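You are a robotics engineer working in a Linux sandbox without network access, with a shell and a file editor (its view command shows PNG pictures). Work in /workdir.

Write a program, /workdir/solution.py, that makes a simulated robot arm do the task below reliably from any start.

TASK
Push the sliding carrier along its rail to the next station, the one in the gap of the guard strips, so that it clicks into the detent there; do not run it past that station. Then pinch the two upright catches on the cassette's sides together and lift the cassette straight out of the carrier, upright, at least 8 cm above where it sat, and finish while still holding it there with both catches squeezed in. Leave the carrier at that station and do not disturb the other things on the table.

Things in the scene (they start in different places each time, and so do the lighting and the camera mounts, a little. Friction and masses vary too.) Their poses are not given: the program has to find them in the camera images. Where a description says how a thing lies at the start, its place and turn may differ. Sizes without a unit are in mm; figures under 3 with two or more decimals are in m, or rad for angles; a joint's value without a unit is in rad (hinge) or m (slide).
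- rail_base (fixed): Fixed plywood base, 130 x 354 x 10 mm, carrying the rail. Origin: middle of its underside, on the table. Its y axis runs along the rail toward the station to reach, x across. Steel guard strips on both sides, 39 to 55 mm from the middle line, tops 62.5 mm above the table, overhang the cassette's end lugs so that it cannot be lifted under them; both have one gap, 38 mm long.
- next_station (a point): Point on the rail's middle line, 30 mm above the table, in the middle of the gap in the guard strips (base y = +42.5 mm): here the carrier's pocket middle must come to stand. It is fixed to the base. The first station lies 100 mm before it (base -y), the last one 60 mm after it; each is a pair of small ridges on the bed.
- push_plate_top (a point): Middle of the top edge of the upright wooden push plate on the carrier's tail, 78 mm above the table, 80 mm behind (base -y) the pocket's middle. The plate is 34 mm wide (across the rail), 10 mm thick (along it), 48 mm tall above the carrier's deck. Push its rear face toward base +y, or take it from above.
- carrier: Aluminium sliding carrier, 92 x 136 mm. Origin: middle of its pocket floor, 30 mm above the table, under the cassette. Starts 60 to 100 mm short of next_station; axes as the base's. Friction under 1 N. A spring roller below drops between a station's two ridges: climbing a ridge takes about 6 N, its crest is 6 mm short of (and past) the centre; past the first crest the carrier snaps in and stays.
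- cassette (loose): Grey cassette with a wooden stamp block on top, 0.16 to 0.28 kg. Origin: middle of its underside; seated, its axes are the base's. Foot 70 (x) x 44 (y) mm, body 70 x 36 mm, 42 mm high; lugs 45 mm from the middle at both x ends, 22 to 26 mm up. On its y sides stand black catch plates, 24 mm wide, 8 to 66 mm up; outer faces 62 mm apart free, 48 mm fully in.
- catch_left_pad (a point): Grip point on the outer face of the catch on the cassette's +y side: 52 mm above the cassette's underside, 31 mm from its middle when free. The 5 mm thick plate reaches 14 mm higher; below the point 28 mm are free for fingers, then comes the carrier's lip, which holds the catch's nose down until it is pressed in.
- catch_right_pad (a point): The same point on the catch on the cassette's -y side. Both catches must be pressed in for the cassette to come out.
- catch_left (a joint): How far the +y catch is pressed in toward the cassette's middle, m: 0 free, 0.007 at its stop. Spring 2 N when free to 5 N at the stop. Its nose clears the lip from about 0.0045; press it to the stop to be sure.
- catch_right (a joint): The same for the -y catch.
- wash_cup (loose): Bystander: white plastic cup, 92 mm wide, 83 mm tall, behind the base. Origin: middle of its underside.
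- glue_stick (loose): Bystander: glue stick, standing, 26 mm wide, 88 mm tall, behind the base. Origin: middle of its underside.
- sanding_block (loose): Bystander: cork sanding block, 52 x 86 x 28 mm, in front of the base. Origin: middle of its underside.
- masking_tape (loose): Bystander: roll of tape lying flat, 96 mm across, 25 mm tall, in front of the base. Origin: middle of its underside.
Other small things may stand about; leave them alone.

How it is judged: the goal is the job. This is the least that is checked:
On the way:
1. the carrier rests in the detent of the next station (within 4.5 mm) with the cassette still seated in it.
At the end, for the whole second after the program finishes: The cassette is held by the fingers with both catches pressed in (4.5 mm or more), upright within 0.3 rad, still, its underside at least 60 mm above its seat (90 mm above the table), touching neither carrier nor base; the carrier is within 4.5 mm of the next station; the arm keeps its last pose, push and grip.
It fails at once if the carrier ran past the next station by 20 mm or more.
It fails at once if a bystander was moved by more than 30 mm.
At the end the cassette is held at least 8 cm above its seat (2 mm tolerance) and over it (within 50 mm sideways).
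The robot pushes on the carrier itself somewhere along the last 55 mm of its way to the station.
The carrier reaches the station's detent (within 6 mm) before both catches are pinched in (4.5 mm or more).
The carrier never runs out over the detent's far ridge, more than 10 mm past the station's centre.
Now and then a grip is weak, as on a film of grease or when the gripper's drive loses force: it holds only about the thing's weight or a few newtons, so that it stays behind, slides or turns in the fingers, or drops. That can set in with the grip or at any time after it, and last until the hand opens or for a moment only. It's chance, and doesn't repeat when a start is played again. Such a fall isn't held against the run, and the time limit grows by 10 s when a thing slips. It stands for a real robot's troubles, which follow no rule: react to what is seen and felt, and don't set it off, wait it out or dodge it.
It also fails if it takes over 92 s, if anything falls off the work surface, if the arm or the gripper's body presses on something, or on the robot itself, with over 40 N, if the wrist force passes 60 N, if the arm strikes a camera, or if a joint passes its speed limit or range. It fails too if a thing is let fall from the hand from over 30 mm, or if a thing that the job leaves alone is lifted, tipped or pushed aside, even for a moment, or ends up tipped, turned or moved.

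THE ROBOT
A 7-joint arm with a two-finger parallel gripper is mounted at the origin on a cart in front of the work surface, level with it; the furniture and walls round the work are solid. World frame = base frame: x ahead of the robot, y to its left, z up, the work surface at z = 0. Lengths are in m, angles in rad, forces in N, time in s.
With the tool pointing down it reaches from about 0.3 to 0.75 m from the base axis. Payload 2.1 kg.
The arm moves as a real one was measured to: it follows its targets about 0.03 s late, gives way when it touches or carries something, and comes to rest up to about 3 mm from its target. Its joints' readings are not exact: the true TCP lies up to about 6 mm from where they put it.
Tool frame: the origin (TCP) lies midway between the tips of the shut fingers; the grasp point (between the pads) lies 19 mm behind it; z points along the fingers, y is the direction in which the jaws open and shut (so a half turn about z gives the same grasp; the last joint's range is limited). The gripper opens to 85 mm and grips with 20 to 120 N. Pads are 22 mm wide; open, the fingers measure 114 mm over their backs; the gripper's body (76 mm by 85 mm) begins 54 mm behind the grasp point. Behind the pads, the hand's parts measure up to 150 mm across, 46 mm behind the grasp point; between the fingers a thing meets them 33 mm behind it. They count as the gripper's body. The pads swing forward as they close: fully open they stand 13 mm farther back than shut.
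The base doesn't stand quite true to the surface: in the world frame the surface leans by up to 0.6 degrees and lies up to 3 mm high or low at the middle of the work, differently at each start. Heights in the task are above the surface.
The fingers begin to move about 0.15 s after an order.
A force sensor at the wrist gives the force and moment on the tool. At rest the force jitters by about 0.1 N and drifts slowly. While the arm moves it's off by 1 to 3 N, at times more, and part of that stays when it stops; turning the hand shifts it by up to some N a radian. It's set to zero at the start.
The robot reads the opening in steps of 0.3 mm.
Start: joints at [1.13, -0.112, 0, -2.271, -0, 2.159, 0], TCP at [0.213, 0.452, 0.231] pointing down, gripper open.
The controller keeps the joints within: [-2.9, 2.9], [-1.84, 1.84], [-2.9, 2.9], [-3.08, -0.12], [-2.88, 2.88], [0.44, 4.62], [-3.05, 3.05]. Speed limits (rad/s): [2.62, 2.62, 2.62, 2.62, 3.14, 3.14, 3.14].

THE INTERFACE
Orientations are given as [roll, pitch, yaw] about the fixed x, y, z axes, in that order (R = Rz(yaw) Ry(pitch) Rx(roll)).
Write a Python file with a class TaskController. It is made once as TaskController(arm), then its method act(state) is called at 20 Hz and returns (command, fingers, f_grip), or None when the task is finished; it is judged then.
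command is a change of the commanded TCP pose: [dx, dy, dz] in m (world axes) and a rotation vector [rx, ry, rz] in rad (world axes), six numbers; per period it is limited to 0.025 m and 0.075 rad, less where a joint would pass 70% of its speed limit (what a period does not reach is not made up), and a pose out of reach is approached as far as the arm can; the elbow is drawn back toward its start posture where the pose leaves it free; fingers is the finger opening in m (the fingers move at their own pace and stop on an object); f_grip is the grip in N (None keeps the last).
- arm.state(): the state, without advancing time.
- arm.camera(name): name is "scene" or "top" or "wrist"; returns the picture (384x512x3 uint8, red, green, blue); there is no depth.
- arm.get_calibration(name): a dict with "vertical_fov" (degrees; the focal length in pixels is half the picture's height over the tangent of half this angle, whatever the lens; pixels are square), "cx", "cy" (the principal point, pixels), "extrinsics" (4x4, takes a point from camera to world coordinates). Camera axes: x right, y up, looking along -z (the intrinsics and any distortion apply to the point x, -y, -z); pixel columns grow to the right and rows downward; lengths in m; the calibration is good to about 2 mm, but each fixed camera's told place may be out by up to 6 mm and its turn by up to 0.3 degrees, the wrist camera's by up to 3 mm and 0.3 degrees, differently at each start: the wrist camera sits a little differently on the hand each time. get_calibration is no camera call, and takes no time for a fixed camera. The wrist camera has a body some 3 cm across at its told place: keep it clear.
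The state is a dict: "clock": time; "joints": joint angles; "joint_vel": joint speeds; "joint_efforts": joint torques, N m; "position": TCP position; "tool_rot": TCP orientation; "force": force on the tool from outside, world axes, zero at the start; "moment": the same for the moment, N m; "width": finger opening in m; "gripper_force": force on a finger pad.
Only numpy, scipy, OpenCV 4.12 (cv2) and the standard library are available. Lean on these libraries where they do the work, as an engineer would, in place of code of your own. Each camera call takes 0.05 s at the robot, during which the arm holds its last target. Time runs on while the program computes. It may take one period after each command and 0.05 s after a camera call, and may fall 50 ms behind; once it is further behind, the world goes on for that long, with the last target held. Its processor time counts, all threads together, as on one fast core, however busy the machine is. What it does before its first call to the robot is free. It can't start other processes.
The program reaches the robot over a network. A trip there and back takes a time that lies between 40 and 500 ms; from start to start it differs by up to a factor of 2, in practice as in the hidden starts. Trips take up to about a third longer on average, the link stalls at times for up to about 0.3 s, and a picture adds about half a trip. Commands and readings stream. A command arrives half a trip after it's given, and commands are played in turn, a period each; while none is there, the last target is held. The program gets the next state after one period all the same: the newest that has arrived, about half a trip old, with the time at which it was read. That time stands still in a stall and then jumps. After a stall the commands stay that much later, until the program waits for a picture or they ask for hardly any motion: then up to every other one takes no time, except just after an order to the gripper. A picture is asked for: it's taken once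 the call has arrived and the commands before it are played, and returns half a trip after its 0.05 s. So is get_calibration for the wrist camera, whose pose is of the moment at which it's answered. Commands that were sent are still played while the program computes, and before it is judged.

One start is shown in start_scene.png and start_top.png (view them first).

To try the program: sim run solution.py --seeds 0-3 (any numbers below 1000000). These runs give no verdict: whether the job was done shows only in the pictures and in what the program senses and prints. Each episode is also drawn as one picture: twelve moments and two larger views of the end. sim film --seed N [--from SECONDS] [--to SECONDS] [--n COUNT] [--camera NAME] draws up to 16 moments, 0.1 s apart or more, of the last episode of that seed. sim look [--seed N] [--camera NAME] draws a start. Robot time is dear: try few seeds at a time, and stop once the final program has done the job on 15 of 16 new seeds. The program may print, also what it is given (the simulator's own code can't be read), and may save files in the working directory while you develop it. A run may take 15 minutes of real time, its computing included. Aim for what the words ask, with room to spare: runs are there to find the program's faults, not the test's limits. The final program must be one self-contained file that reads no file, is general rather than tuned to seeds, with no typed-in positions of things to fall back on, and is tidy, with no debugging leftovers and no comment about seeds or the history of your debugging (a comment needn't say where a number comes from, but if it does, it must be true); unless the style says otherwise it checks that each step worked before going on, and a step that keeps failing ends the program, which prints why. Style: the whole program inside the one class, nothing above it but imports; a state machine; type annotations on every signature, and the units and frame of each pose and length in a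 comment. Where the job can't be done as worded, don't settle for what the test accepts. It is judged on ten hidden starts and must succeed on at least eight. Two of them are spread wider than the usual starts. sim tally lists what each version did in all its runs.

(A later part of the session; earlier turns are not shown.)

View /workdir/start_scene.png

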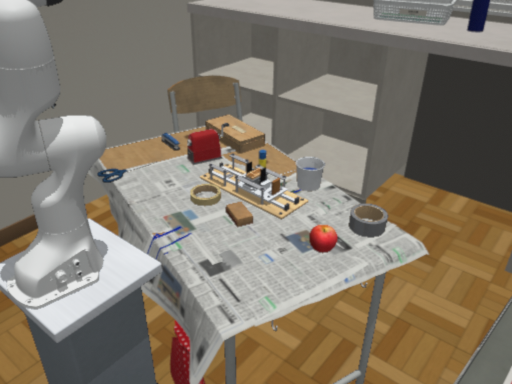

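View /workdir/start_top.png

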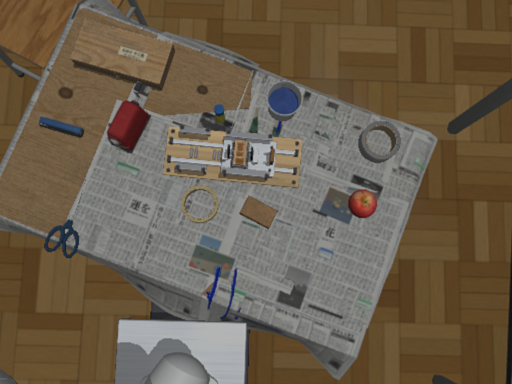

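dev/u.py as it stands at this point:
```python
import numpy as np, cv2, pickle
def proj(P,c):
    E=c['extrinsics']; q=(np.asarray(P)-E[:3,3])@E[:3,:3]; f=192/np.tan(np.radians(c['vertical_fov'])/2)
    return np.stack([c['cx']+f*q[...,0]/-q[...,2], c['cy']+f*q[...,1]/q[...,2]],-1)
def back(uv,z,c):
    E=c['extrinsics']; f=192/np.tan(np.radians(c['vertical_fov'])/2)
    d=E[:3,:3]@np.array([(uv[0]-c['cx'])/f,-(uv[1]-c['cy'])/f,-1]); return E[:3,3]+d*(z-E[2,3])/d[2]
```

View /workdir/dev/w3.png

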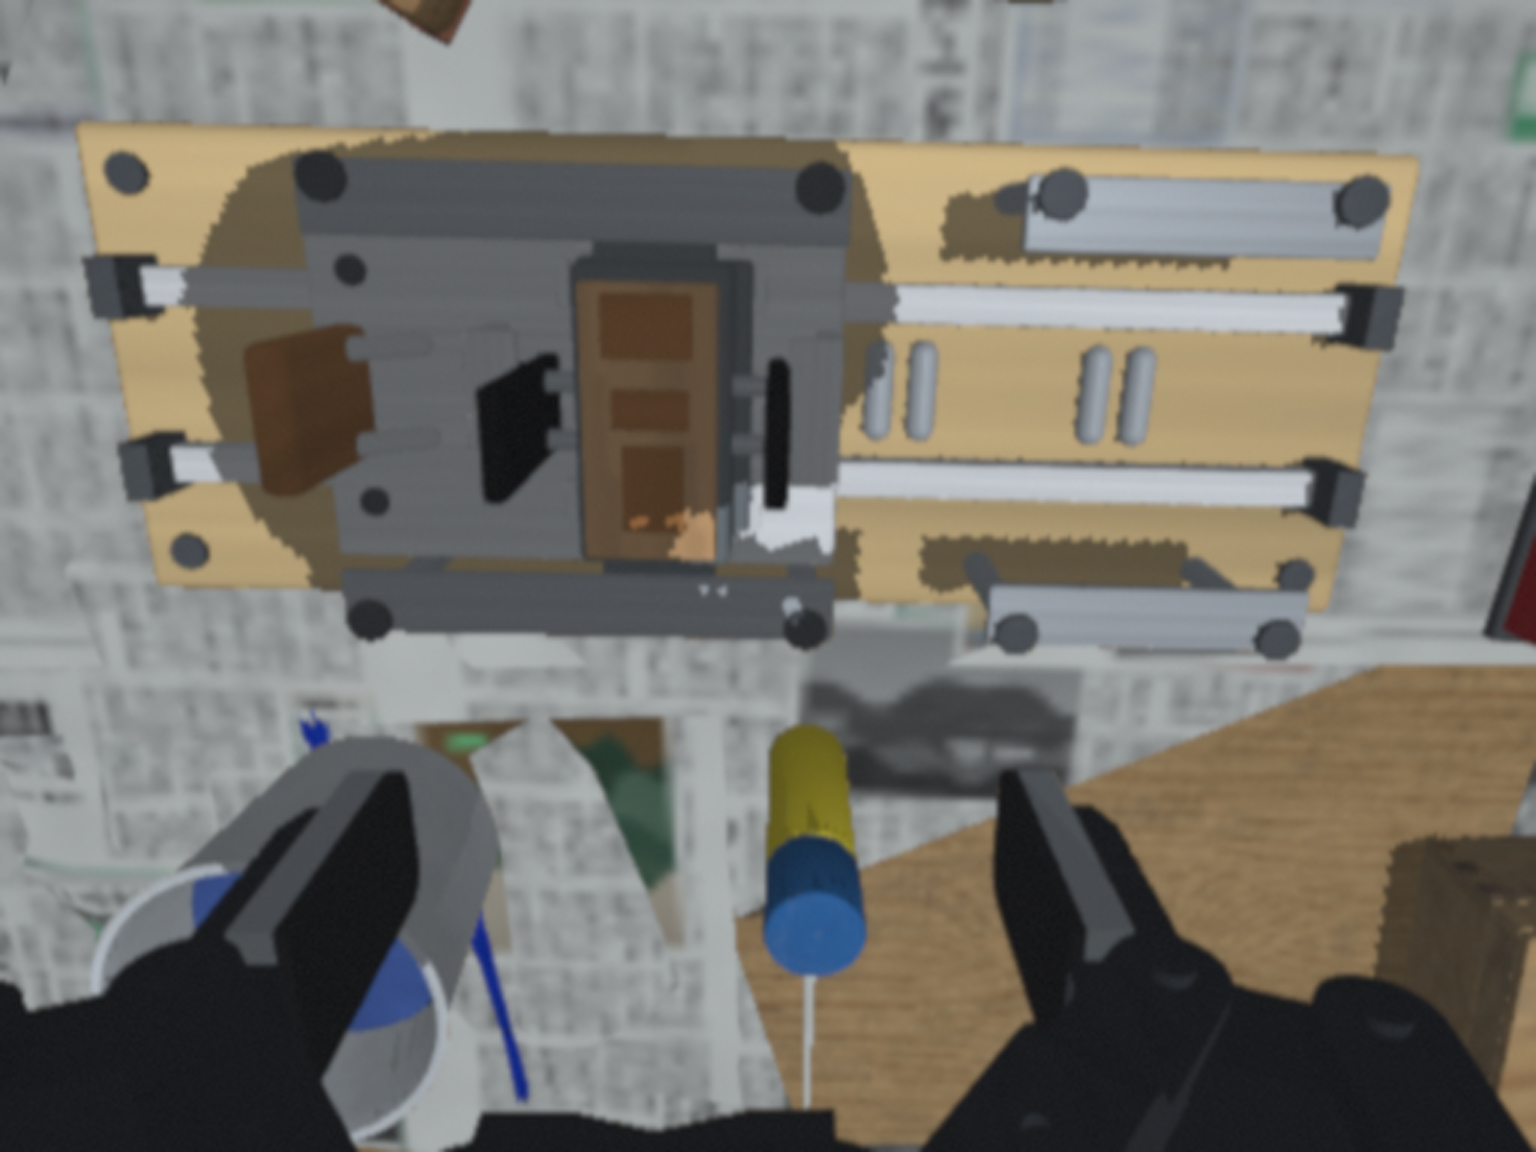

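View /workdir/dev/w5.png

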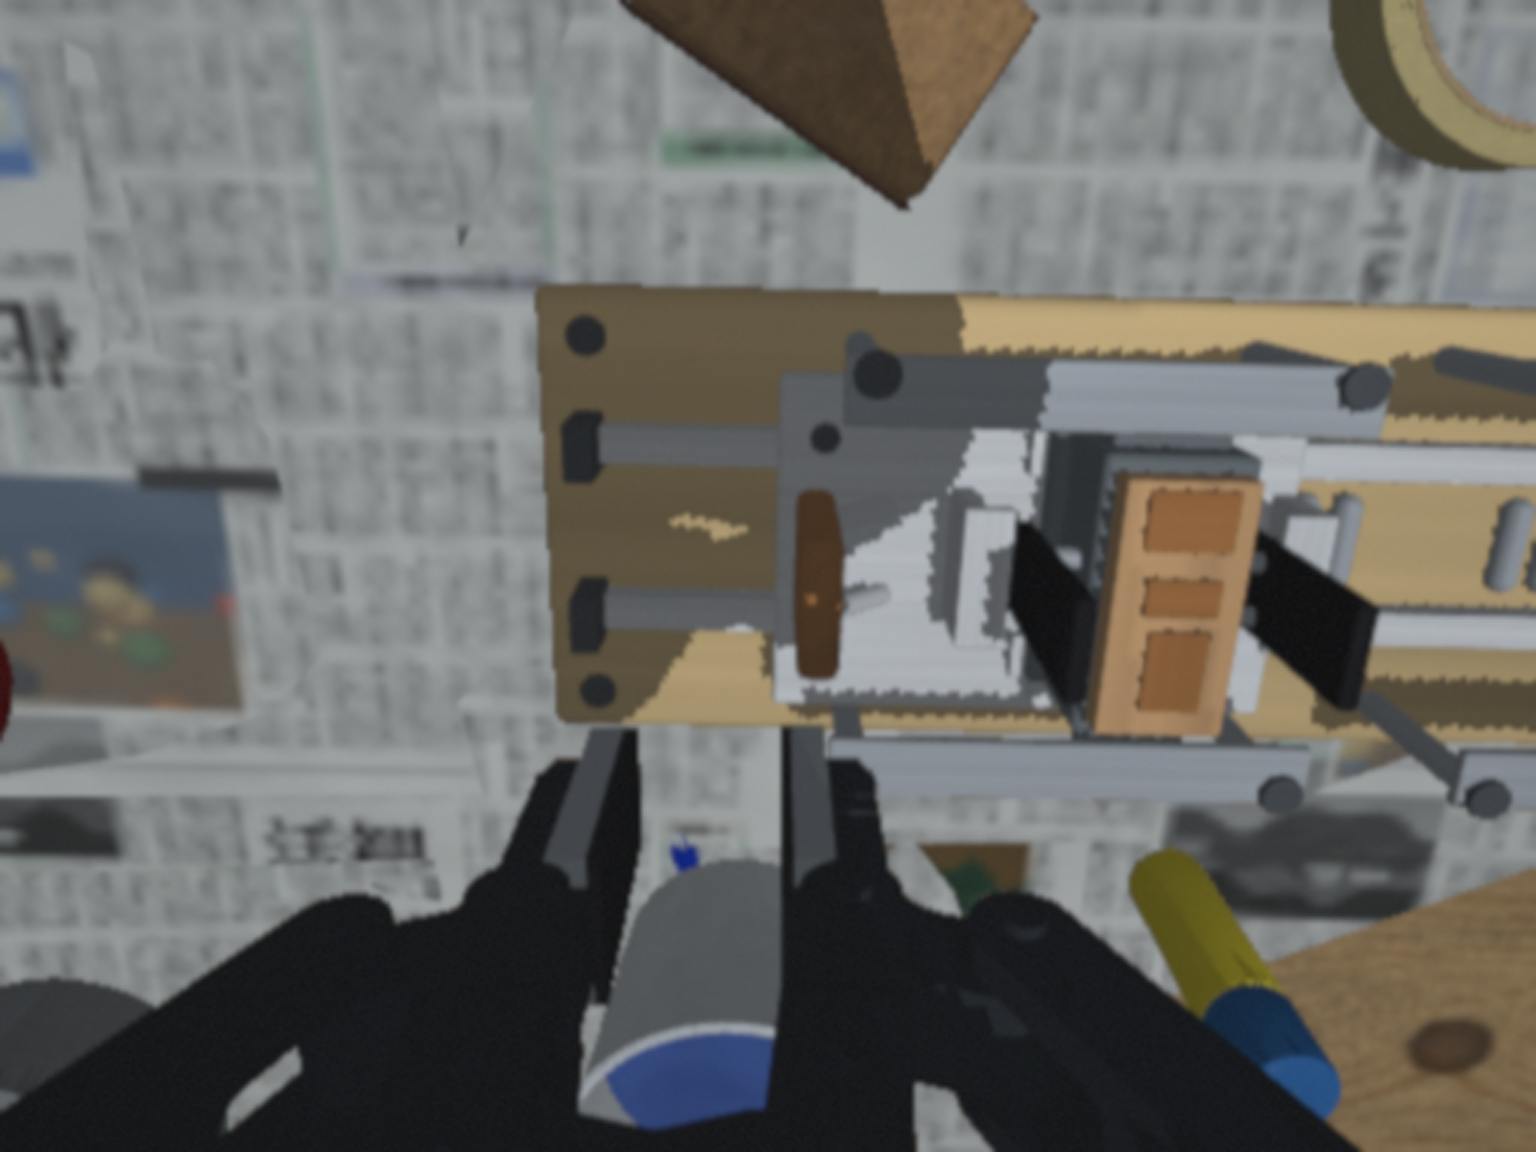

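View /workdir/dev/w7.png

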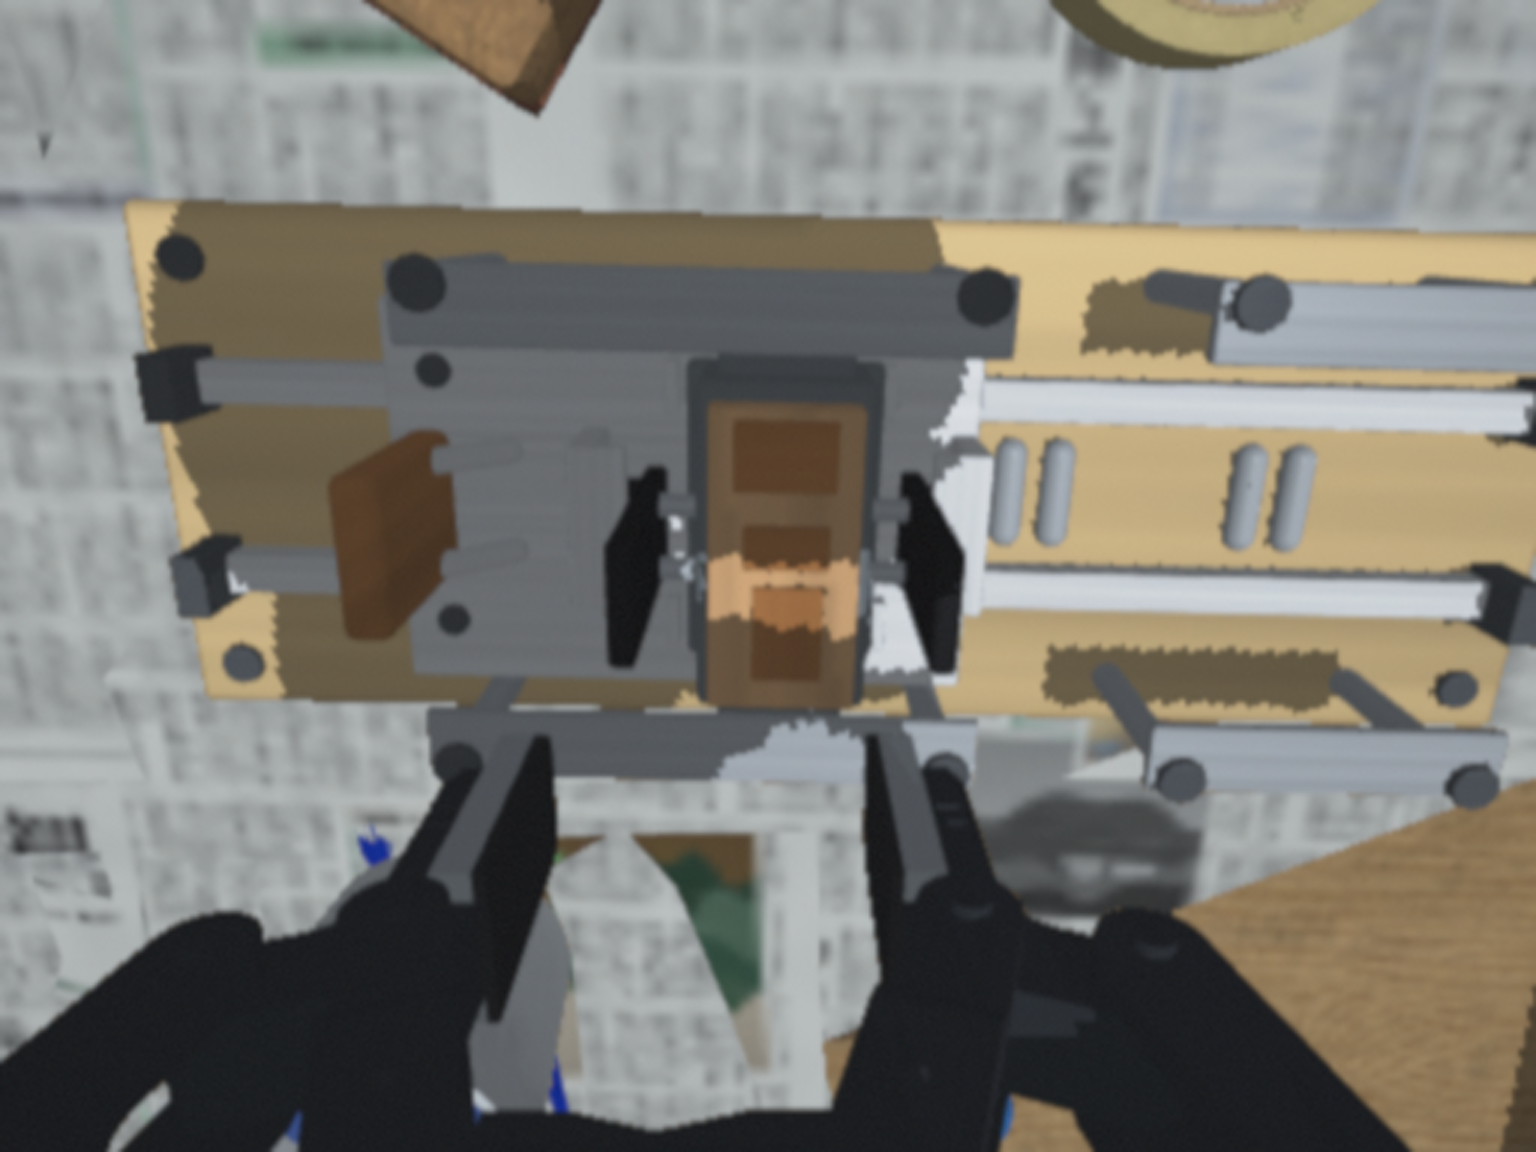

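```bash
cd /workdir; cat > dev/ba.py <<'E'
from u import *
from scipy.optimize import least_squares
from scipy.spatial.transform import Rotation as Ro
np.set_printoptions(precision=2,suppress=True,linewidth=150)
d=pickle.load(open('dev/p1.pkl','rb'))
C={'c--':{1:(156,330),3:(126,173),5:(585,335),7:(180,257)},'c+-':{1:(214,676),3:(189,550),5:(597,690),7:(242,662)},
'c++':{1:(1273,697),3:(1296,575),7:(1456,688)},
'g-0':{1:(347,367),3:(321,176),5:(877,375),7:(416,283)},'g-1':{1:(817,377),3:(820,187),5:(1366,386),7:(986,297)},'g-2':{1:(1046,382),3:(1063,194),7:(1263,303)},'g-3':{1:(1330,388),3:(1363,201)},
'g+1':{1:(804,772),3:(805,628),5:(1281,794)},'g+2':{3:(1017,634),5:(1488,798),7:(1181,780)},'g+3':{1:(1252,781),3:(1278,639),7:(1473,787)},
'k-':{1:(371,429),3:(350,269),5:(825,438),7:(433,370)},'k+':{1:(393,639),3:(374,501),7:(454,619)},
'st--':{1:(588,457),3:(577,281),5:(1126,475),7:(708,402)},'st-+':{1:(721,460),3:(718,284),5:(1261,478),7:(866,405)},'st+-':{1:(597,709),3:(587,556),5:(1095,734),7:(708,706)},
'pr--':{1:(610,474),3:(599,293),5:(1151,491),7:(734,420)},'pr-+':{1:(698,476),3:(692,295),5:(1243,492),7:(840,422)},
'b--':{1:(109,283),3:(78,123),5:(537,287),7:(125,202)},'b+-':{1:(185,706),3:(158,583),5:(558,720),7:(208,695)},
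'brace':{1:(372,507),3:(350,348),7:(436,460)},'brace2':{1:(445,494),3:(428,344),7:(518,450)},
'catchtop':{1:(512,678),3:(495,501),7:(622,666),5:(1079,706)},'platetop':{1:(308,659),3:(283,495),5:(817,677),7:(367,639)}}
B=Ro.from_euler('z',-0.315); c0=np.array([.533,-.089,0]); P={}
for k,o in C.items():
    r=least_squares(lambda p:np.concatenate([proj(p,d[i][1])-(np.array(v)-1)/3 for i,v in o.items()]),c0)
    P[k]=r.x; print(k,B.inv().apply(r.x-c0)*1e3,np.abs(r.fun).max().round(2))
def disc(im,c,p,r,s=.004):
    h=.00025; n=int((r+s+.002)/h); a=np.arange(-n,n+1)*h; X,Y=np.meshgrid(a,a)
    uv=proj(p+np.stack([X,Y,0*X],-1),c).astype('f4')
    if uv[n,n,0]<8 or uv[n,n,1]<8 or uv[n,n,0]>504: return None,0
    g=cv2.remap(im.astype('f4').mean(2),uv,None,cv2.INTER_CUBIC,borderMode=cv2.BORDER_REPLICATE)
    G=np.stack(np.gradient(g)[::-1],-1)/(g[...,None]+5)/h*1e-3; G=G/(np.linalg.norm(G,axis=2,keepdims=True)+.1)
    m=int((r+.002)/h); Xs,Ys=X[n-m:n+m+1,n-m:n+m+1],Y[n-m:n+m+1,n-m:n+m+1]; R=np.hypot(Xs,Ys)+1e-9; w=np.exp(-.5*((R-r)/.0005)**2); T=np.stack([Xs,Ys],-1)*(w/R/w.sum())[...,None]
    S=cv2.matchTemplate(G.astype('f4'),T.astype('f4'),cv2.TM_CCORR); _,v,_,l=cv2.minMaxLoc(S)
    return uv[l[1]+m,l[0]+m],v
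P['c-+']=P['c--']+P['c++']-P['c+-']; P['g+0']=P['g-0']+P['g+1']-P['g-1']
K=[k for k in P if k[0] in 'cgk' and k!='catchtop']; obs=[]
for k in K:
    rs=np.arange(.0025,.0061,.0005); print(k,np.array([disc(*d[3][:2],P[k],r)[1] for r in rs]))
for k in K:
    o=[disc(*x[:2],P[k],{'c':.005,'g':.005,'k':.0035}[k[0]]) for x in d]; print(k,np.array([v for _,v in o]))
    obs+=[(i,K.index(k),u) for i,(u,v) in enumerate(o) if v>.55]
def model(m):
    cx,cy,gx,g0,g1,g3,gz,kx,ky,kz,cz=m; o=[]
    for k in K:
        s=1 if k[1]=='+' else -1
        if k[0]=='c': o.append((s*cx,cy*(1 if k[2]=='+' else -1),cz))
        if k[0]=='g': o.append((s*gx,[g0,.0425-g1,.0425+g1,g3][int(k[2])],gz))
        if k[0]=='k': o.append((s*kx,ky,kz))
    return np.array(o)
def cam(x,i):
    D=np.eye(4); D[:3,:3]=Ro.from_rotvec(x[9:12]).as_matrix(); D[:3,3]=x[6:9]
    return dict(d[i][1],extrinsics=d[i][1]['extrinsics']@D)
def res(x):
    W=Ro.from_rotvec(x[3:6]).apply(model(np.r_[x[12:22],.0115]))+x[:3]
    o=[]
    for i,j,u in obs:
        q=proj(W[j],cam(x,i)); cc=np.array([259.56,185.9]); q=cc+(q-cc)*(1+x[22]*np.sum((q-cc)**2)/339**2); o.append(q-u)
    return np.concatenate(o)
r=least_squares(res,np.r_[c0,0,0,-.315,np.zeros(6),.053,.165,.052,-.09,.025,.13,.064,.034,-.1,.031,0],loss='soft_l1',f_scale=.3,x_scale='jac')
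print(r.x*1e3,r.fun.std(),len(obs)); x=r.x
for k,o in C.items():
    q=least_squares(lambda p:np.concatenate([proj(Ro.from_rotvec(x[3:6]).apply(p)+x[:3],cam(x,i))-(np.array(v)-1)/3 for i,v in o.items()]),np.zeros(3)); print(k,q.x*1e3)
for im,c,st in d:
    T=np.eye(4);T[:3,:3]=Ro.from_euler('xyz',st['tool_rot']).as_matrix();T[:3,3]=st['position']; H=np.linalg.inv(T)@c['extrinsics']; print(H[:3,3]*1e3,Ro.from_matrix(H[:3,:3]).as_rotvec()*1e3)
E
PYTHONPATH=dev python3 dev/ba.py
```

```text
Traceback (most recent call last):
  File "/workdir/dev/ba.py", line 1, in <module>
    from u import *
  File "/workdir/dev/u.py", line 1, in <module>
    import numpy as np, cv2, pickle
ModuleNotFoundError: No module named 'cv2'
```

```bash
cd /workdir; echo $PYTHONPATH; python3 dev/ba.py
```

```text
c-- [ -52.66 -159.6    14.28] 0.3
c+- [  52.08 -162.27   15.01] 0.47
c++ [ 59.28 165.99  16.88] 0.18
g-0 [-49.99 -86.01  67.15] 0.48
g-1 [-47.58  21.57  67.63] 0.62
g-2 [-46.51  73.45  69.97] 0.1
g-3 [-44.98 138.46  69.28] 0.16
g+1 [55.2  19.02 67.69] 0.42
g+2 [57.   72.1  67.03] 0.39
g+3 [ 56.9  135.39  70.43] 0.24
k- [-28.98 -95.72  34.34] 0.55
k+ [ 30.2  -95.81  38.22] 0.07
st-- [-28.87 -31.05  72.7 ] 1.49
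st-+ [-28.03  -0.65  71.7 ] 1.27
st+- [ 33.68 -32.31  75.74] 1.03
pr-- [-26.01 -25.98  75.47] 0.85
pr-+ [-25.67  -5.92  75.73] 0.86
b-- [ -65.01 -172.39   10.27] 0.42
b+- [  63.77 -175.42   11.73] 0.7
brace [-11.67 -91.88  49.8 ] 0.19
brace2 [-10.79 -77.79  34.97] 0.24
catchtop [ 13.09 -45.26 101.24] 1.05
platetop [ 17.2  -99.02  80.16] 0.53
c-- [0.37 0.39 0.41 0.45 0.51 0.7  0.75 0.68]
c+- [0.36 0.36 0.38 0.4  0.53 0.69 0.73 0.68]
c++ [0.39 0.38 0.41 0.41 0.5  0.64 0.68 0.62]
g-0 [0.39 0.38 0.41 0.42 0.48 0.69 0.73 0.63]
g-1 [0.33 0.34 0.35 0.39 0.55 0.72 0.71 0.55]
g-2 [0.33 0.34 0.35 0.35 0.39 0.63 0.71 0.58]
g-3 [0.36 0.38 0.41 0.41 0.43 0.58 0.73 0.68]
g+1 [0.42 0.45 0.47 0.52 0.59 0.72 0.72 0.62]
g+2 [0.35 0.36 0.38 0.39 0.44 0.66 0.73 0.64]
g+3 [0.37 0.38 0.39 0.4  0.46 0.66 0.73 0.65]
k- [0.45 0.65 0.76 0.75 0.63 0.43 0.31 0.26]
k+ [0.5  0.68 0.76 0.74 0.62 0.43 0.3  0.25]
c-+ [0.33 0.34 0.36 0.38 0.39 0.4  0.42 0.52]
g+0 [0.38 0.39 0.43 0.46 0.56 0.73 0.76 0.69]
c-- [0.74 0.7  0.71 0.7  0.   0.73 0.72 0.72 0.   0.17]
c+- [0.69 0.67 0.68 0.69 0.   0.68 0.66 0.66 0.68 0.69]
c++ [0.66 0.65 0.65 0.64 0.67 0.   0.61 0.6  0.62 0.65]
g-0 [0.7  0.68 0.67 0.69 0.   0.69 0.66 0.67 0.71 0.7 ]
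g-1 [0.71 0.71 0.52 0.72 0.69 0.57 0.71 0.72 0.75 0.71]
g-2 [0.62 0.52 0.51 0.63 0.7  0.   0.57 0.58 0.67 0.66]
g-3 [0.63 0.43 0.57 0.58 0.56 0.   0.   0.   0.43 0.  ]
g+1 [0.7  0.65 0.62 0.72 0.41 0.57 0.59 0.57 0.66 0.71]
g+2 [0.71 0.54 0.1  0.66 0.51 0.58 0.54 0.55 0.68 0.64]
g+3 [0.68 0.66 0.36 0.66 0.47 0.   0.53 0.53 0.69 0.5 ]
k- [0.74 0.73 0.18 0.76 0.66 0.77 0.76 0.76 0.77 0.74]
k+ [0.74 0.75 0.41 0.76 0.36 0.42 0.76 0.76 0.72 0.74]
c-+ [0.52 0.53 0.7  0.4  0.71 0.   0.   0.   0.16 0.  ]
g+0 [0.74 0.54 0.38 0.73 0.59 0.54 0.7  0.57 0.74 0.75]
[ 535.08  -85.91   76.86    4.23   -3.99 -339.62   -1.88  -21.47   69.48    2.06   -5.87   -1.94   52.3   164.09   51.21  -90.83   26.09  133.62
   64.11   30.16  -99.86   31.46   -6.34] 0.2599241530141402 97
c-- [ -52.18 -164.75   10.05]
c+- [  52.62 -164.79   10.32]
c++ [ 51.94 163.85  11.98]
g-0 [-51.05 -91.07  63.29]
g-1 [-51.32  16.39  64.35]
g-2 [-51.45  68.56  65.35]
g-3 [-51.57 133.61  65.06]
g+1 [51.23 16.46 63.85]
g+2 [51.57 69.14 63.66]
g+3 [ 50.58 133.05  65.64]
k- [ -30.   -100.22   30.35]
k+ [ 29.62 -99.38  32.53]
st-- [-31.31 -35.64  69.04]
st-+ [-31.25  -5.29  68.19]
st+- [ 31.15 -35.36  71.77]
pr-- [-28.57 -30.51  71.82]
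pr-+ [-28.74 -10.48  72.19]
b-- [ -64.24 -177.88    6.02]
b+- [  64.63 -177.67    6.93]
brace [-12.43 -96.54  44.26]
brace2 [-11.98 -82.34  29.36]
catchtop [ 11.07 -48.82  97.3 ]
platetop [  16.47 -102.42   75.93]
[ -82.55  -11.82 -141.34] [ 2043.84 -2044.78  -337.83]
[ -82.54  -11.82 -141.35] [ 2043.84 -2044.76  -337.87]
[ -82.55  -11.81 -141.33] [ 2043.86 -2044.77  -337.8 ]
[ -82.54  -11.81 -141.33] [ 2043.94 -2044.7   -337.81]
[ -82.54  -11.81 -141.32] [ 2043.88 -2044.75  -337.82]
[ -82.55  -11.81 -141.33] [ 2043.88 -2044.74  -337.81]
[ -82.54  -11.82 -141.35] [ 2043.82 -2044.79  -337.84]
[ -82.54  -11.81 -141.34] [ 2043.93 -2044.69  -337.84]
[ -82.55  -11.81 -141.32] [ 2043.91 -2044.77  -337.82]
[ -82.54  -11.81 -141.33] [ 2043.9  -2044.73  -337.8 ]
```

```bash
cd /workdir; cat > solution.py <<'E'
from collections.abc import Callable, Generator

import cv2
import numpy as np
from scipy.optimize import least_squares
from scipy.spatial.transform import Rotation


class TaskController:
    """Push the carrier into the next station, then pinch the cassette and lift it out."""

    Command = tuple[np.ndarray, float, float]
    State = Generator[Command, None, str]
    Motion = Generator[Command, None, bool]

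    STATION_Y = 0.0425
    SEAT_Z = 0.030
    BED_SCREWS = np.array([(x, y, 0.0115) for x in (-0.052, 0.052) for y in (-0.164, 0.164)])
    GUARD_SCREWS = np.array([(x, y, 0.064) for x in (-0.051, 0.051)
                             for y in (-0.0905, 0.0165, 0.0685, 0.1335)])
    SCREW_RADIUS = 0.0054
    BARE_WOOD = np.array([(x, y, 0.010) for x in (-0.042, 0.0, 0.042) for y in (-0.157, 0.150)])
    DECK_SCREW = np.array([0.030, -0.080, 0.0315])
    DECK_SCREW_RADIUS = 0.0037
    PLATE_Y = -0.080
    PLATE_REAR_Y = -0.085

    VIEW = np.array([0.045, 0.0, 0.170])
    CLEAR_Z = 0.120
    PUSH_Z = 0.061
    PINCH_Z = 0.061
    OPEN = 0.085
    STRADDLE = 0.026
    SQUEEZE = 0.030
    GRIP = 60.0

    def __init__(self, arm: object) -> None:
        cv2.setNumThreads(1)
        self.arm = arm
        self.now = {}
        self.goal = np.eye(4)
        self.fingers = self.OPEN
        self.base = np.eye(4)
        self.side = 1.0
        self.carrier_y = 0.0
        self.pushed_to = None
        self.hand_bias = 0.0
        self.machine = self._run()

    def act(self, state: dict) -> Command | None:
        self.now = state
        return next(self.machine, None)

    def _run(self):
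        self.goal = self._tcp()
        shot = self._shoot("top")
        self.base, score = self._search_base(shot, self._pose([0.525, 0, 0]), (0.38, 0.60), 0.002, np.radians(np.arange(0, 360, 1.5)))
        print('top', score, self.base[:3, 3])
        yield from self._move(self._hand(self.VIEW + [0, 0, .03]), 0.35)
        self.fingers = self.STRADDLE
        yield from self._move(self._hand(self.VIEW), 0.15)
        yield from self._settle()
        shot = self._shoot("wrist")
        self.base, score = self._search_base(shot, self.base, (0.11, 0.22), 0.001, np.radians(np.arange(-5, 5.1, 0.5)))
        print('wrist', score, self.base[:3, 3])
        self.base = self._fit_base(shot)
        self.carrier_y = self._find_carrier(shot, self.base)
        print(self.base[:3, 3], self.carrier_y)
        for stop, v in ((self.STATION_Y - 0.022, 0.04), (self.STATION_Y - 0.002, 0.012)):
            y = self.carrier_y + self.PLATE_Y + self.hand_bias
            yield from self._move(self._hand([0, y, self.CLEAR_Z]), 0.15)
            yield from self._move(self._hand([0, y, self.PUSH_Z]), 0.06)
            yield from self._settle()
            lead = self.PLATE_REAR_Y + self.now['width'] / 2
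            yield from self._move(self._hand([0, stop + lead + self.hand_bias, self.PUSH_Z]), v)
            yield from self._settle()
            at = self._in_base(self._tcp())[1, 3]
            self.pushed_to = at - self.PLATE_REAR_Y - self.now['width'] / 2
            yield from self._move(self._hand([0, at - 0.006, self.PUSH_Z]), 0.03)
            yield from self._move(self._hand([0, at - 0.006, self.CLEAR_Z]), 0.1)
            yield from self._move(self._hand(self.VIEW), 0.15)
            yield from self._settle()
            shot = self._shoot("wrist")
            b = self._fit_base(shot)
            self.carrier_y = self._find_carrier(shot, b)
            print('carrier', self.carrier_y, 'pushed', self.pushed_to, 'stop', stop, b[:3, 3], self.now['clock'])
            if v > 0.02:
                self.hand_bias = self.pushed_to - self.carrier_y
        self.fingers = self.OPEN
        y = self.carrier_y + self.hand_bias
        yield from self._move(self._hand([0, y, self.CLEAR_Z]), 0.1)
        yield from self._settle()
        self._shoot("wrist")
        yield from self._move(self._hand([0, y, self.PINCH_Z]), 0.05)
        yield from self._settle()
        self._shoot("wrist")
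        self.fingers = self.SQUEEZE
        yield from self._settle(20)
        self._shoot("wrist")
        for h, v in ((0.01, 0.015), (0.1, 0.05)):
            yield from self._move(self._hand([0, y, self.PINCH_Z + h]), v)
            yield from self._settle()
            self._shoot("wrist")

    def _move(self, target, speed, alarm=None):
        shift = target[:3, 3] - self.goal[:3, 3]
        turn = Rotation.from_matrix(target[:3, :3] @ self.goal[:3, :3].T).as_rotvec()
        seconds = max(np.linalg.norm(shift) / speed, np.linalg.norm(turn) / 0.7, 0.3)
        phase = np.linspace(0.0, 1.0, int(np.ceil(seconds * 20)) + 1)
        for share in np.diff(phase ** 2 * (3 - 2 * phase)):
            if alarm is not None and alarm():
                return False
            self.goal[:3, 3] += share * shift
            self.goal[:3, :3] = Rotation.from_rotvec(share * turn).as_matrix() @ self.goal[:3, :3]
            yield share * np.r_[shift, turn], self.fingers, self.GRIP
        return True

    def _settle(self, periods=5):
        for _ in range(periods):
            yield np.zeros(6), self.fingers, self.GRIP
        self.arm.get_calibration("wrist")
        yield np.zeros(6), self.fingers, self.GRIP

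    @staticmethod
    def _pose(position, rotvec=(0.0, 0.0, 0.0)):
        pose = np.eye(4)
        pose[:3, :3] = Rotation.from_rotvec(rotvec).as_matrix()
        pose[:3, 3] = position
        return pose

    def _tcp(self):
        return self._pose(self.now["position"], Rotation.from_euler("xyz", self.now["tool_rot"]).as_rotvec())

    def _in_base(self, pose):
        return np.linalg.inv(self.base) @ pose

    def _hand(self, position):
        return self.base @ self._pose(position, (np.pi, 0, 0) if self.side > 0 else (0, np.pi, 0))

    def _shoot(self, name):
        picture = self.arm.camera(name)
        return dict(self.arm.get_calibration(name), picture=picture.astype(np.float32))

    @staticmethod
    def _project(shot, frame, points):
        to_camera = np.linalg.inv(shot["extrinsics"]) @ frame
        seen = points @ to_camera[:3, :3].T + to_camera[:3, 3]
        focal = shot["picture"].shape[0] / 2 / np.tan(np.radians(shot["vertical_fov"]) / 2)
        return seen[..., :2] / seen[..., 2:] * [-focal, focal] + [shot["cx"], shot["cy"]]

    def _plan_view(self, shot, frame, centre, half, step):
        nx, ny = (round(h / step) for h in half)
        x, y = np.meshgrid(np.arange(-nx, nx + 1) * step, np.arange(-ny, ny + 1) * step)
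        points = np.dstack([x, y, np.zeros_like(x)]) + centre
        pixels = self._project(shot, frame, points).astype(np.float32)
        view = cv2.remap(shot["picture"], pixels, None, cv2.INTER_CUBIC, borderMode=cv2.BORDER_REPLICATE)
        return np.maximum(view, 0), points

    @staticmethod
    def _disc_scores(view, step, radius):
        gy, gx = np.gradient(np.log(view.mean(axis=2) + 5), step * 1000)
        size = np.hypot(gx, gy) + 0.1
        reach = int(radius / step * 1.5) + 1
        y, x = np.mgrid[-reach:reach + 1, -reach:reach + 1] * step
        r = np.hypot(x, y) + 1e-9
        ring = np.exp(-0.5 * ((r - radius) / max(0.0005, step / 2)) ** 2)
        ring /= ring.sum() * r
        return cv2.filter2D(gx / size, -1, ring * x) + cv2.filter2D(gy / size, -1, ring * y)

    def _search_base(self, shot, frame, half, step, yaws):
        pad = int(0.18 / step)
        layers = []
        for marks in (self.BED_SCREWS, self.GUARD_SCREWS, self.BARE_WOOD):
            view, points = self._plan_view(shot, frame, (0, 0, marks[0, 2]), half, step)
            if marks is self.BARE_WOOD:
                scores = np.clip(np.log((view[..., 1] + 5) / (view[..., 2] + 5)), 0, 0.25)
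            else:
                scores = cv2.dilate(self._disc_scores(view, step, self.SCREW_RADIUS), np.ones((3, 3)))
            layers.append((marks, np.pad(scores.astype(np.float32), pad)))
        rows, cols = points.shape[:2]
        best, best_score = frame, -np.inf
        for yaw in yaws:
            total = np.zeros((rows, cols), np.float32)
            for marks, scores in layers:
                for col, row, _ in np.rint(Rotation.from_euler("z", yaw).apply(marks) / step).astype(int) + pad:
                    total += scores[row:row + rows, col:col + cols]
            _, score, _, (col, row) = cv2.minMaxLoc(total)
            if score > best_score:
                best, best_score = frame @ self._pose(points[row, col] * [1, 1, 0], (0, 0, yaw)), score
        return best, best_score

    def _fit_base(self, shot):
        base = self.base
        for reach in (0.005, 0.002):
            marks, pixels = [], []
            for screw in np.vstack([self.BED_SCREWS, self.GUARD_SCREWS]):
                view, points = self._plan_view(shot, base, screw, (0.014, 0.014), 0.00025)
                near = (np.linalg.norm(points - screw, axis=2) < reach).astype(np.uint8)
                _, score, _, (col, row) = cv2.minMaxLoc(self._disc_scores(view, 0.00025, self.SCREW_RADIUS), near)
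                if score > 0.5:
                    marks.append(screw)
                    pixels.append(self._project(shot, base, points[row, col]))
            if len(marks) < 7:
                return None

            def misfit(p):
                pose = base @ self._pose(p[:3], p[3:])
                return np.r_[(self._project(shot, pose, np.array(marks)) - pixels).ravel(), 30 * pose[:2, 2]]

            fit = least_squares(misfit, np.zeros(6), loss="soft_l1", f_scale=0.4, x_scale="jac")
            base = base @ self._pose(fit.x[:3], fit.x[3:])
        print('  fit', len(marks), fit.fun.std().round(2), base[:2, 2].round(4))
        return base if np.median(np.abs(fit.fun)) < 0.6 else None

    def _find_carrier(self, shot, base):
        total = 0.0
        for sign in (-1, 1):
            view, points = self._plan_view(shot, base, self.DECK_SCREW * [sign, 1, 1], (0.008, 0.085), 0.00025)
            scores = self._disc_scores(view, 0.00025, self.DECK_SCREW_RADIUS)
            middle = scores.shape[1] // 2
            total = total + scores[:, middle - 4:middle + 5].max(axis=1) / 2
        row = int(np.argmax(total))
        print('  carrier score', total[row], np.max(total[np.abs(np.arange(len(total)) - row) > 16]))
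        return float(points[row, 0, 1] - self.DECK_SCREW[1]) if total[row] > 0.45 else None
E
for s in $(seq 8 39); do sim look --seed $s --camera top >/dev/null; done
cat > dev/t1.py <<'E'
import sys,time,glob;sys.path.insert(0,'.')
from u import *
from solution import TaskController as T
t=T(None); c=pickle.load(open('dev/p0_272fde.pkl','rb'))['top'][1]; out=[]
for f in sorted(glob.glob('pics/look_*.png')):
    if f.endswith('_9.png'): continue
    im=cv2.imread(f); sh=dict(c,picture=im[...,::-1].astype('f4')); t0=time.time()
    Y=np.radians(np.arange(0,360,1.5))
    b,s=t._search_base(sh,t._pose([.525,0,0]),(.38,.6),.002,Y); dt=time.time()-t0
    y=np.arctan2(b[1,0],b[0,0]); b2,s2=t._search_base(sh,t._pose([.525,0,0]),(.38,.6),.002,Y[np.cos(Y-y)<.98])
    print(f,round(s,2),round(s2,2),b[:2,3].round(3),np.degrees(y).round(),round(dt,2))
    for p in t._project(sh,b,np.vstack([t.BED_SCREWS,t.GUARD_SCREWS])): cv2.circle(im,tuple(np.rint(p).astype(int)),4,(0,0,255))
    out.append(im[90:260,140:400])
cv2.imwrite('dev/m.png',np.vstack([np.hstack(out[i:i+5]) for i in range(0,40,5)]))
for im,c,st in pickle.load(open('dev/p1.pkl','rb'))[:8]:
    sh=dict(c,picture=im.astype('f4'))
    t.base,s=t._search_base(sh,t._pose([.545,-.1,0],(0,0,-.31)),(.11,.22),.001,np.radians(np.arange(-5,5.1,.5)))
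    b=t._fit_base(sh); print(s,None if b is None else (b[:3,3],t._find_carrier(sh,b)))
E
python3 dev/t1.py
```

View /workdir/dev/m.png

```text
pics/look_1.png 7.53 4.23 [ 0.535 -0.082] -20.0 0.57
pics/look_10.png 7.38 4.54 [ 0.481 -0.044] 14.0 0.54
pics/look_11.png 7.2 4.19 [ 0.571 -0.178] 10.0 0.61
pics/look_12.png 6.26 3.97 [ 0.553 -0.2  ] 12.0 0.64
pics/look_13.png 7.92 5.43 [ 0.467 -0.196] -20.0 0.65
pics/look_14.png 6.57 4.03 [ 0.605 -0.084] -13.0 0.62
pics/look_15.png 7.2 4.61 [ 0.519 -0.086] -9.0 0.64
pics/look_16.png 7.83 4.54 [ 0.551 -0.152] 16.0 0.6
pics/look_17.png 7.05 4.28 [ 0.479 -0.064] -2.0 0.7
pics/look_18.png 6.96 4.38 [ 0.537 -0.2  ] 12.0 0.57
pics/look_19.png 7.38 4.4 [ 0.511 -0.214] -4.0 0.56
pics/look_2.png 7.26 5.07 [ 0.499 -0.154] 20.0 0.56
pics/look_20.png 7.0 4.68 [ 0.533 -0.096] -17.0 0.56
pics/look_21.png 6.94 4.46 [ 0.531 -0.172] -17.0 0.66
pics/look_22.png 7.38 4.27 [ 0.467 -0.17 ] 6.0 0.56
pics/look_23.png 6.18 3.88 [ 0.567 -0.128] -18.0 0.57
pics/look_24.png 7.12 4.44 [ 0.509 -0.106] 6.0 0.58
pics/look_25.png 7.69 4.77 [ 0.503 -0.07 ] -17.0 0.56
pics/look_26.png 7.32 4.62 [ 0.451 -0.226] 0.0 0.55
pics/look_27.png 6.65 3.95 [ 0.581 -0.18 ] 9.0 0.66
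pics/look_28.png 6.82 4.43 [ 0.465 -0.136] 9.0 0.65
pics/look_29.png 6.32 4.58 [ 0.549 -0.178] -8.0 0.68
pics/look_3.png 7.26 4.52 [ 0.599 -0.124] -15.0 0.68
pics/look_30.png 7.77 4.53 [ 0.529 -0.154] -18.0 0.66
pics/look_31.png 7.29 4.22 [ 0.591 -0.142] -18.0 0.72
pics/look_32.png 7.44 4.88 [ 0.443 -0.176] 3.0 0.67
pics/look_33.png 6.89 4.24 [ 0.555 -0.074] -18.0 0.7
pics/look_34.png 6.91 4.38 [ 0.391 -0.2  ] -8.0 0.63
pics/look_35.png 7.26 5.22 [ 0.443 -0.202] -9.0 0.84
pics/look_36.png 6.36 4.03 [ 0.581 -0.066] 7.0 0.71
pics/look_37.png 6.93 4.21 [ 0.495 -0.226] -18.0 0.76
pics/look_38.png 6.94 3.99 [ 0.471 -0.242] -3.0 0.8
pics/look_39.png 7.41 4.64 [ 0.509 -0.052] 7.0 0.63
pics/look_4.png 7.67 4.64 [ 0.471 -0.272] 4.0 0.91
pics/look_40.png 6.73 4.18 [ 0.555 -0.146] -8.0 0.84
pics/look_41.png 7.36 4.24 [ 0.549 -0.22 ] -6.0 0.63
pics/look_5.png 7.09 4.4 [ 0.561 -0.088] -15.0 0.58
pics/look_6.png 6.89 4.41 [ 0.543 -0.168] -8.0 0.58
pics/look_7.png 6.5 4.16 [ 0.565 -0.194] -6.0 0.67
pics/look_8.png 7.43 4.75 [ 0.557 -0.124] -11.0 0.74
  fit 12 0.25 [-0.0062  0.0036]
  carrier score 0.72958714 0.32892764
8.711429595947266 (array([ 0.53761694, -0.08745805,  0.00468021]), -0.019500000000000003)
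  fit 12 0.28 [-0.0076  0.0016]
  carrier score 0.7415739 0.32014522
7.435061931610107 (array([ 0.53758684, -0.08660142,  0.00474978]), -0.019500000000000003)
  fit 9 0.28 [-0.0096  0.0035]
  carrier score 0.27385753 0.22179316
6.458492755889893 (array([ 0.53805897, -0.08674937,  0.00490818]), None)
  fit 11 0.25 [-0.0079  0.0025]
  carrier score 0.7653093 0.3570179
8.182628631591797 (array([ 0.53755459, -0.08648844,  0.00456202]), -0.019500000000000003)
  fit 7 0.22 [-0.0062  0.0053]
  carrier score 0.53174794 0.22816047
5.9463629722595215 (array([ 0.53776419, -0.08638184,  0.00484408]), -0.019250000000000003)
6.039490222930908 None
  fit 10 0.24 [-0.0064  0.0025]
  carrier score 0.7704613 0.36681187
6.696292400360107 (array([ 0.53760519, -0.08642934,  0.00464107]), -0.019500000000000003)
  fit 10 0.28 [-0.0058  0.0017]
  carrier score 0.77028537 0.31497964
6.571194171905518 (array([ 0.53758363, -0.08631835,  0.00475594]), -0.019750000000000004)
```

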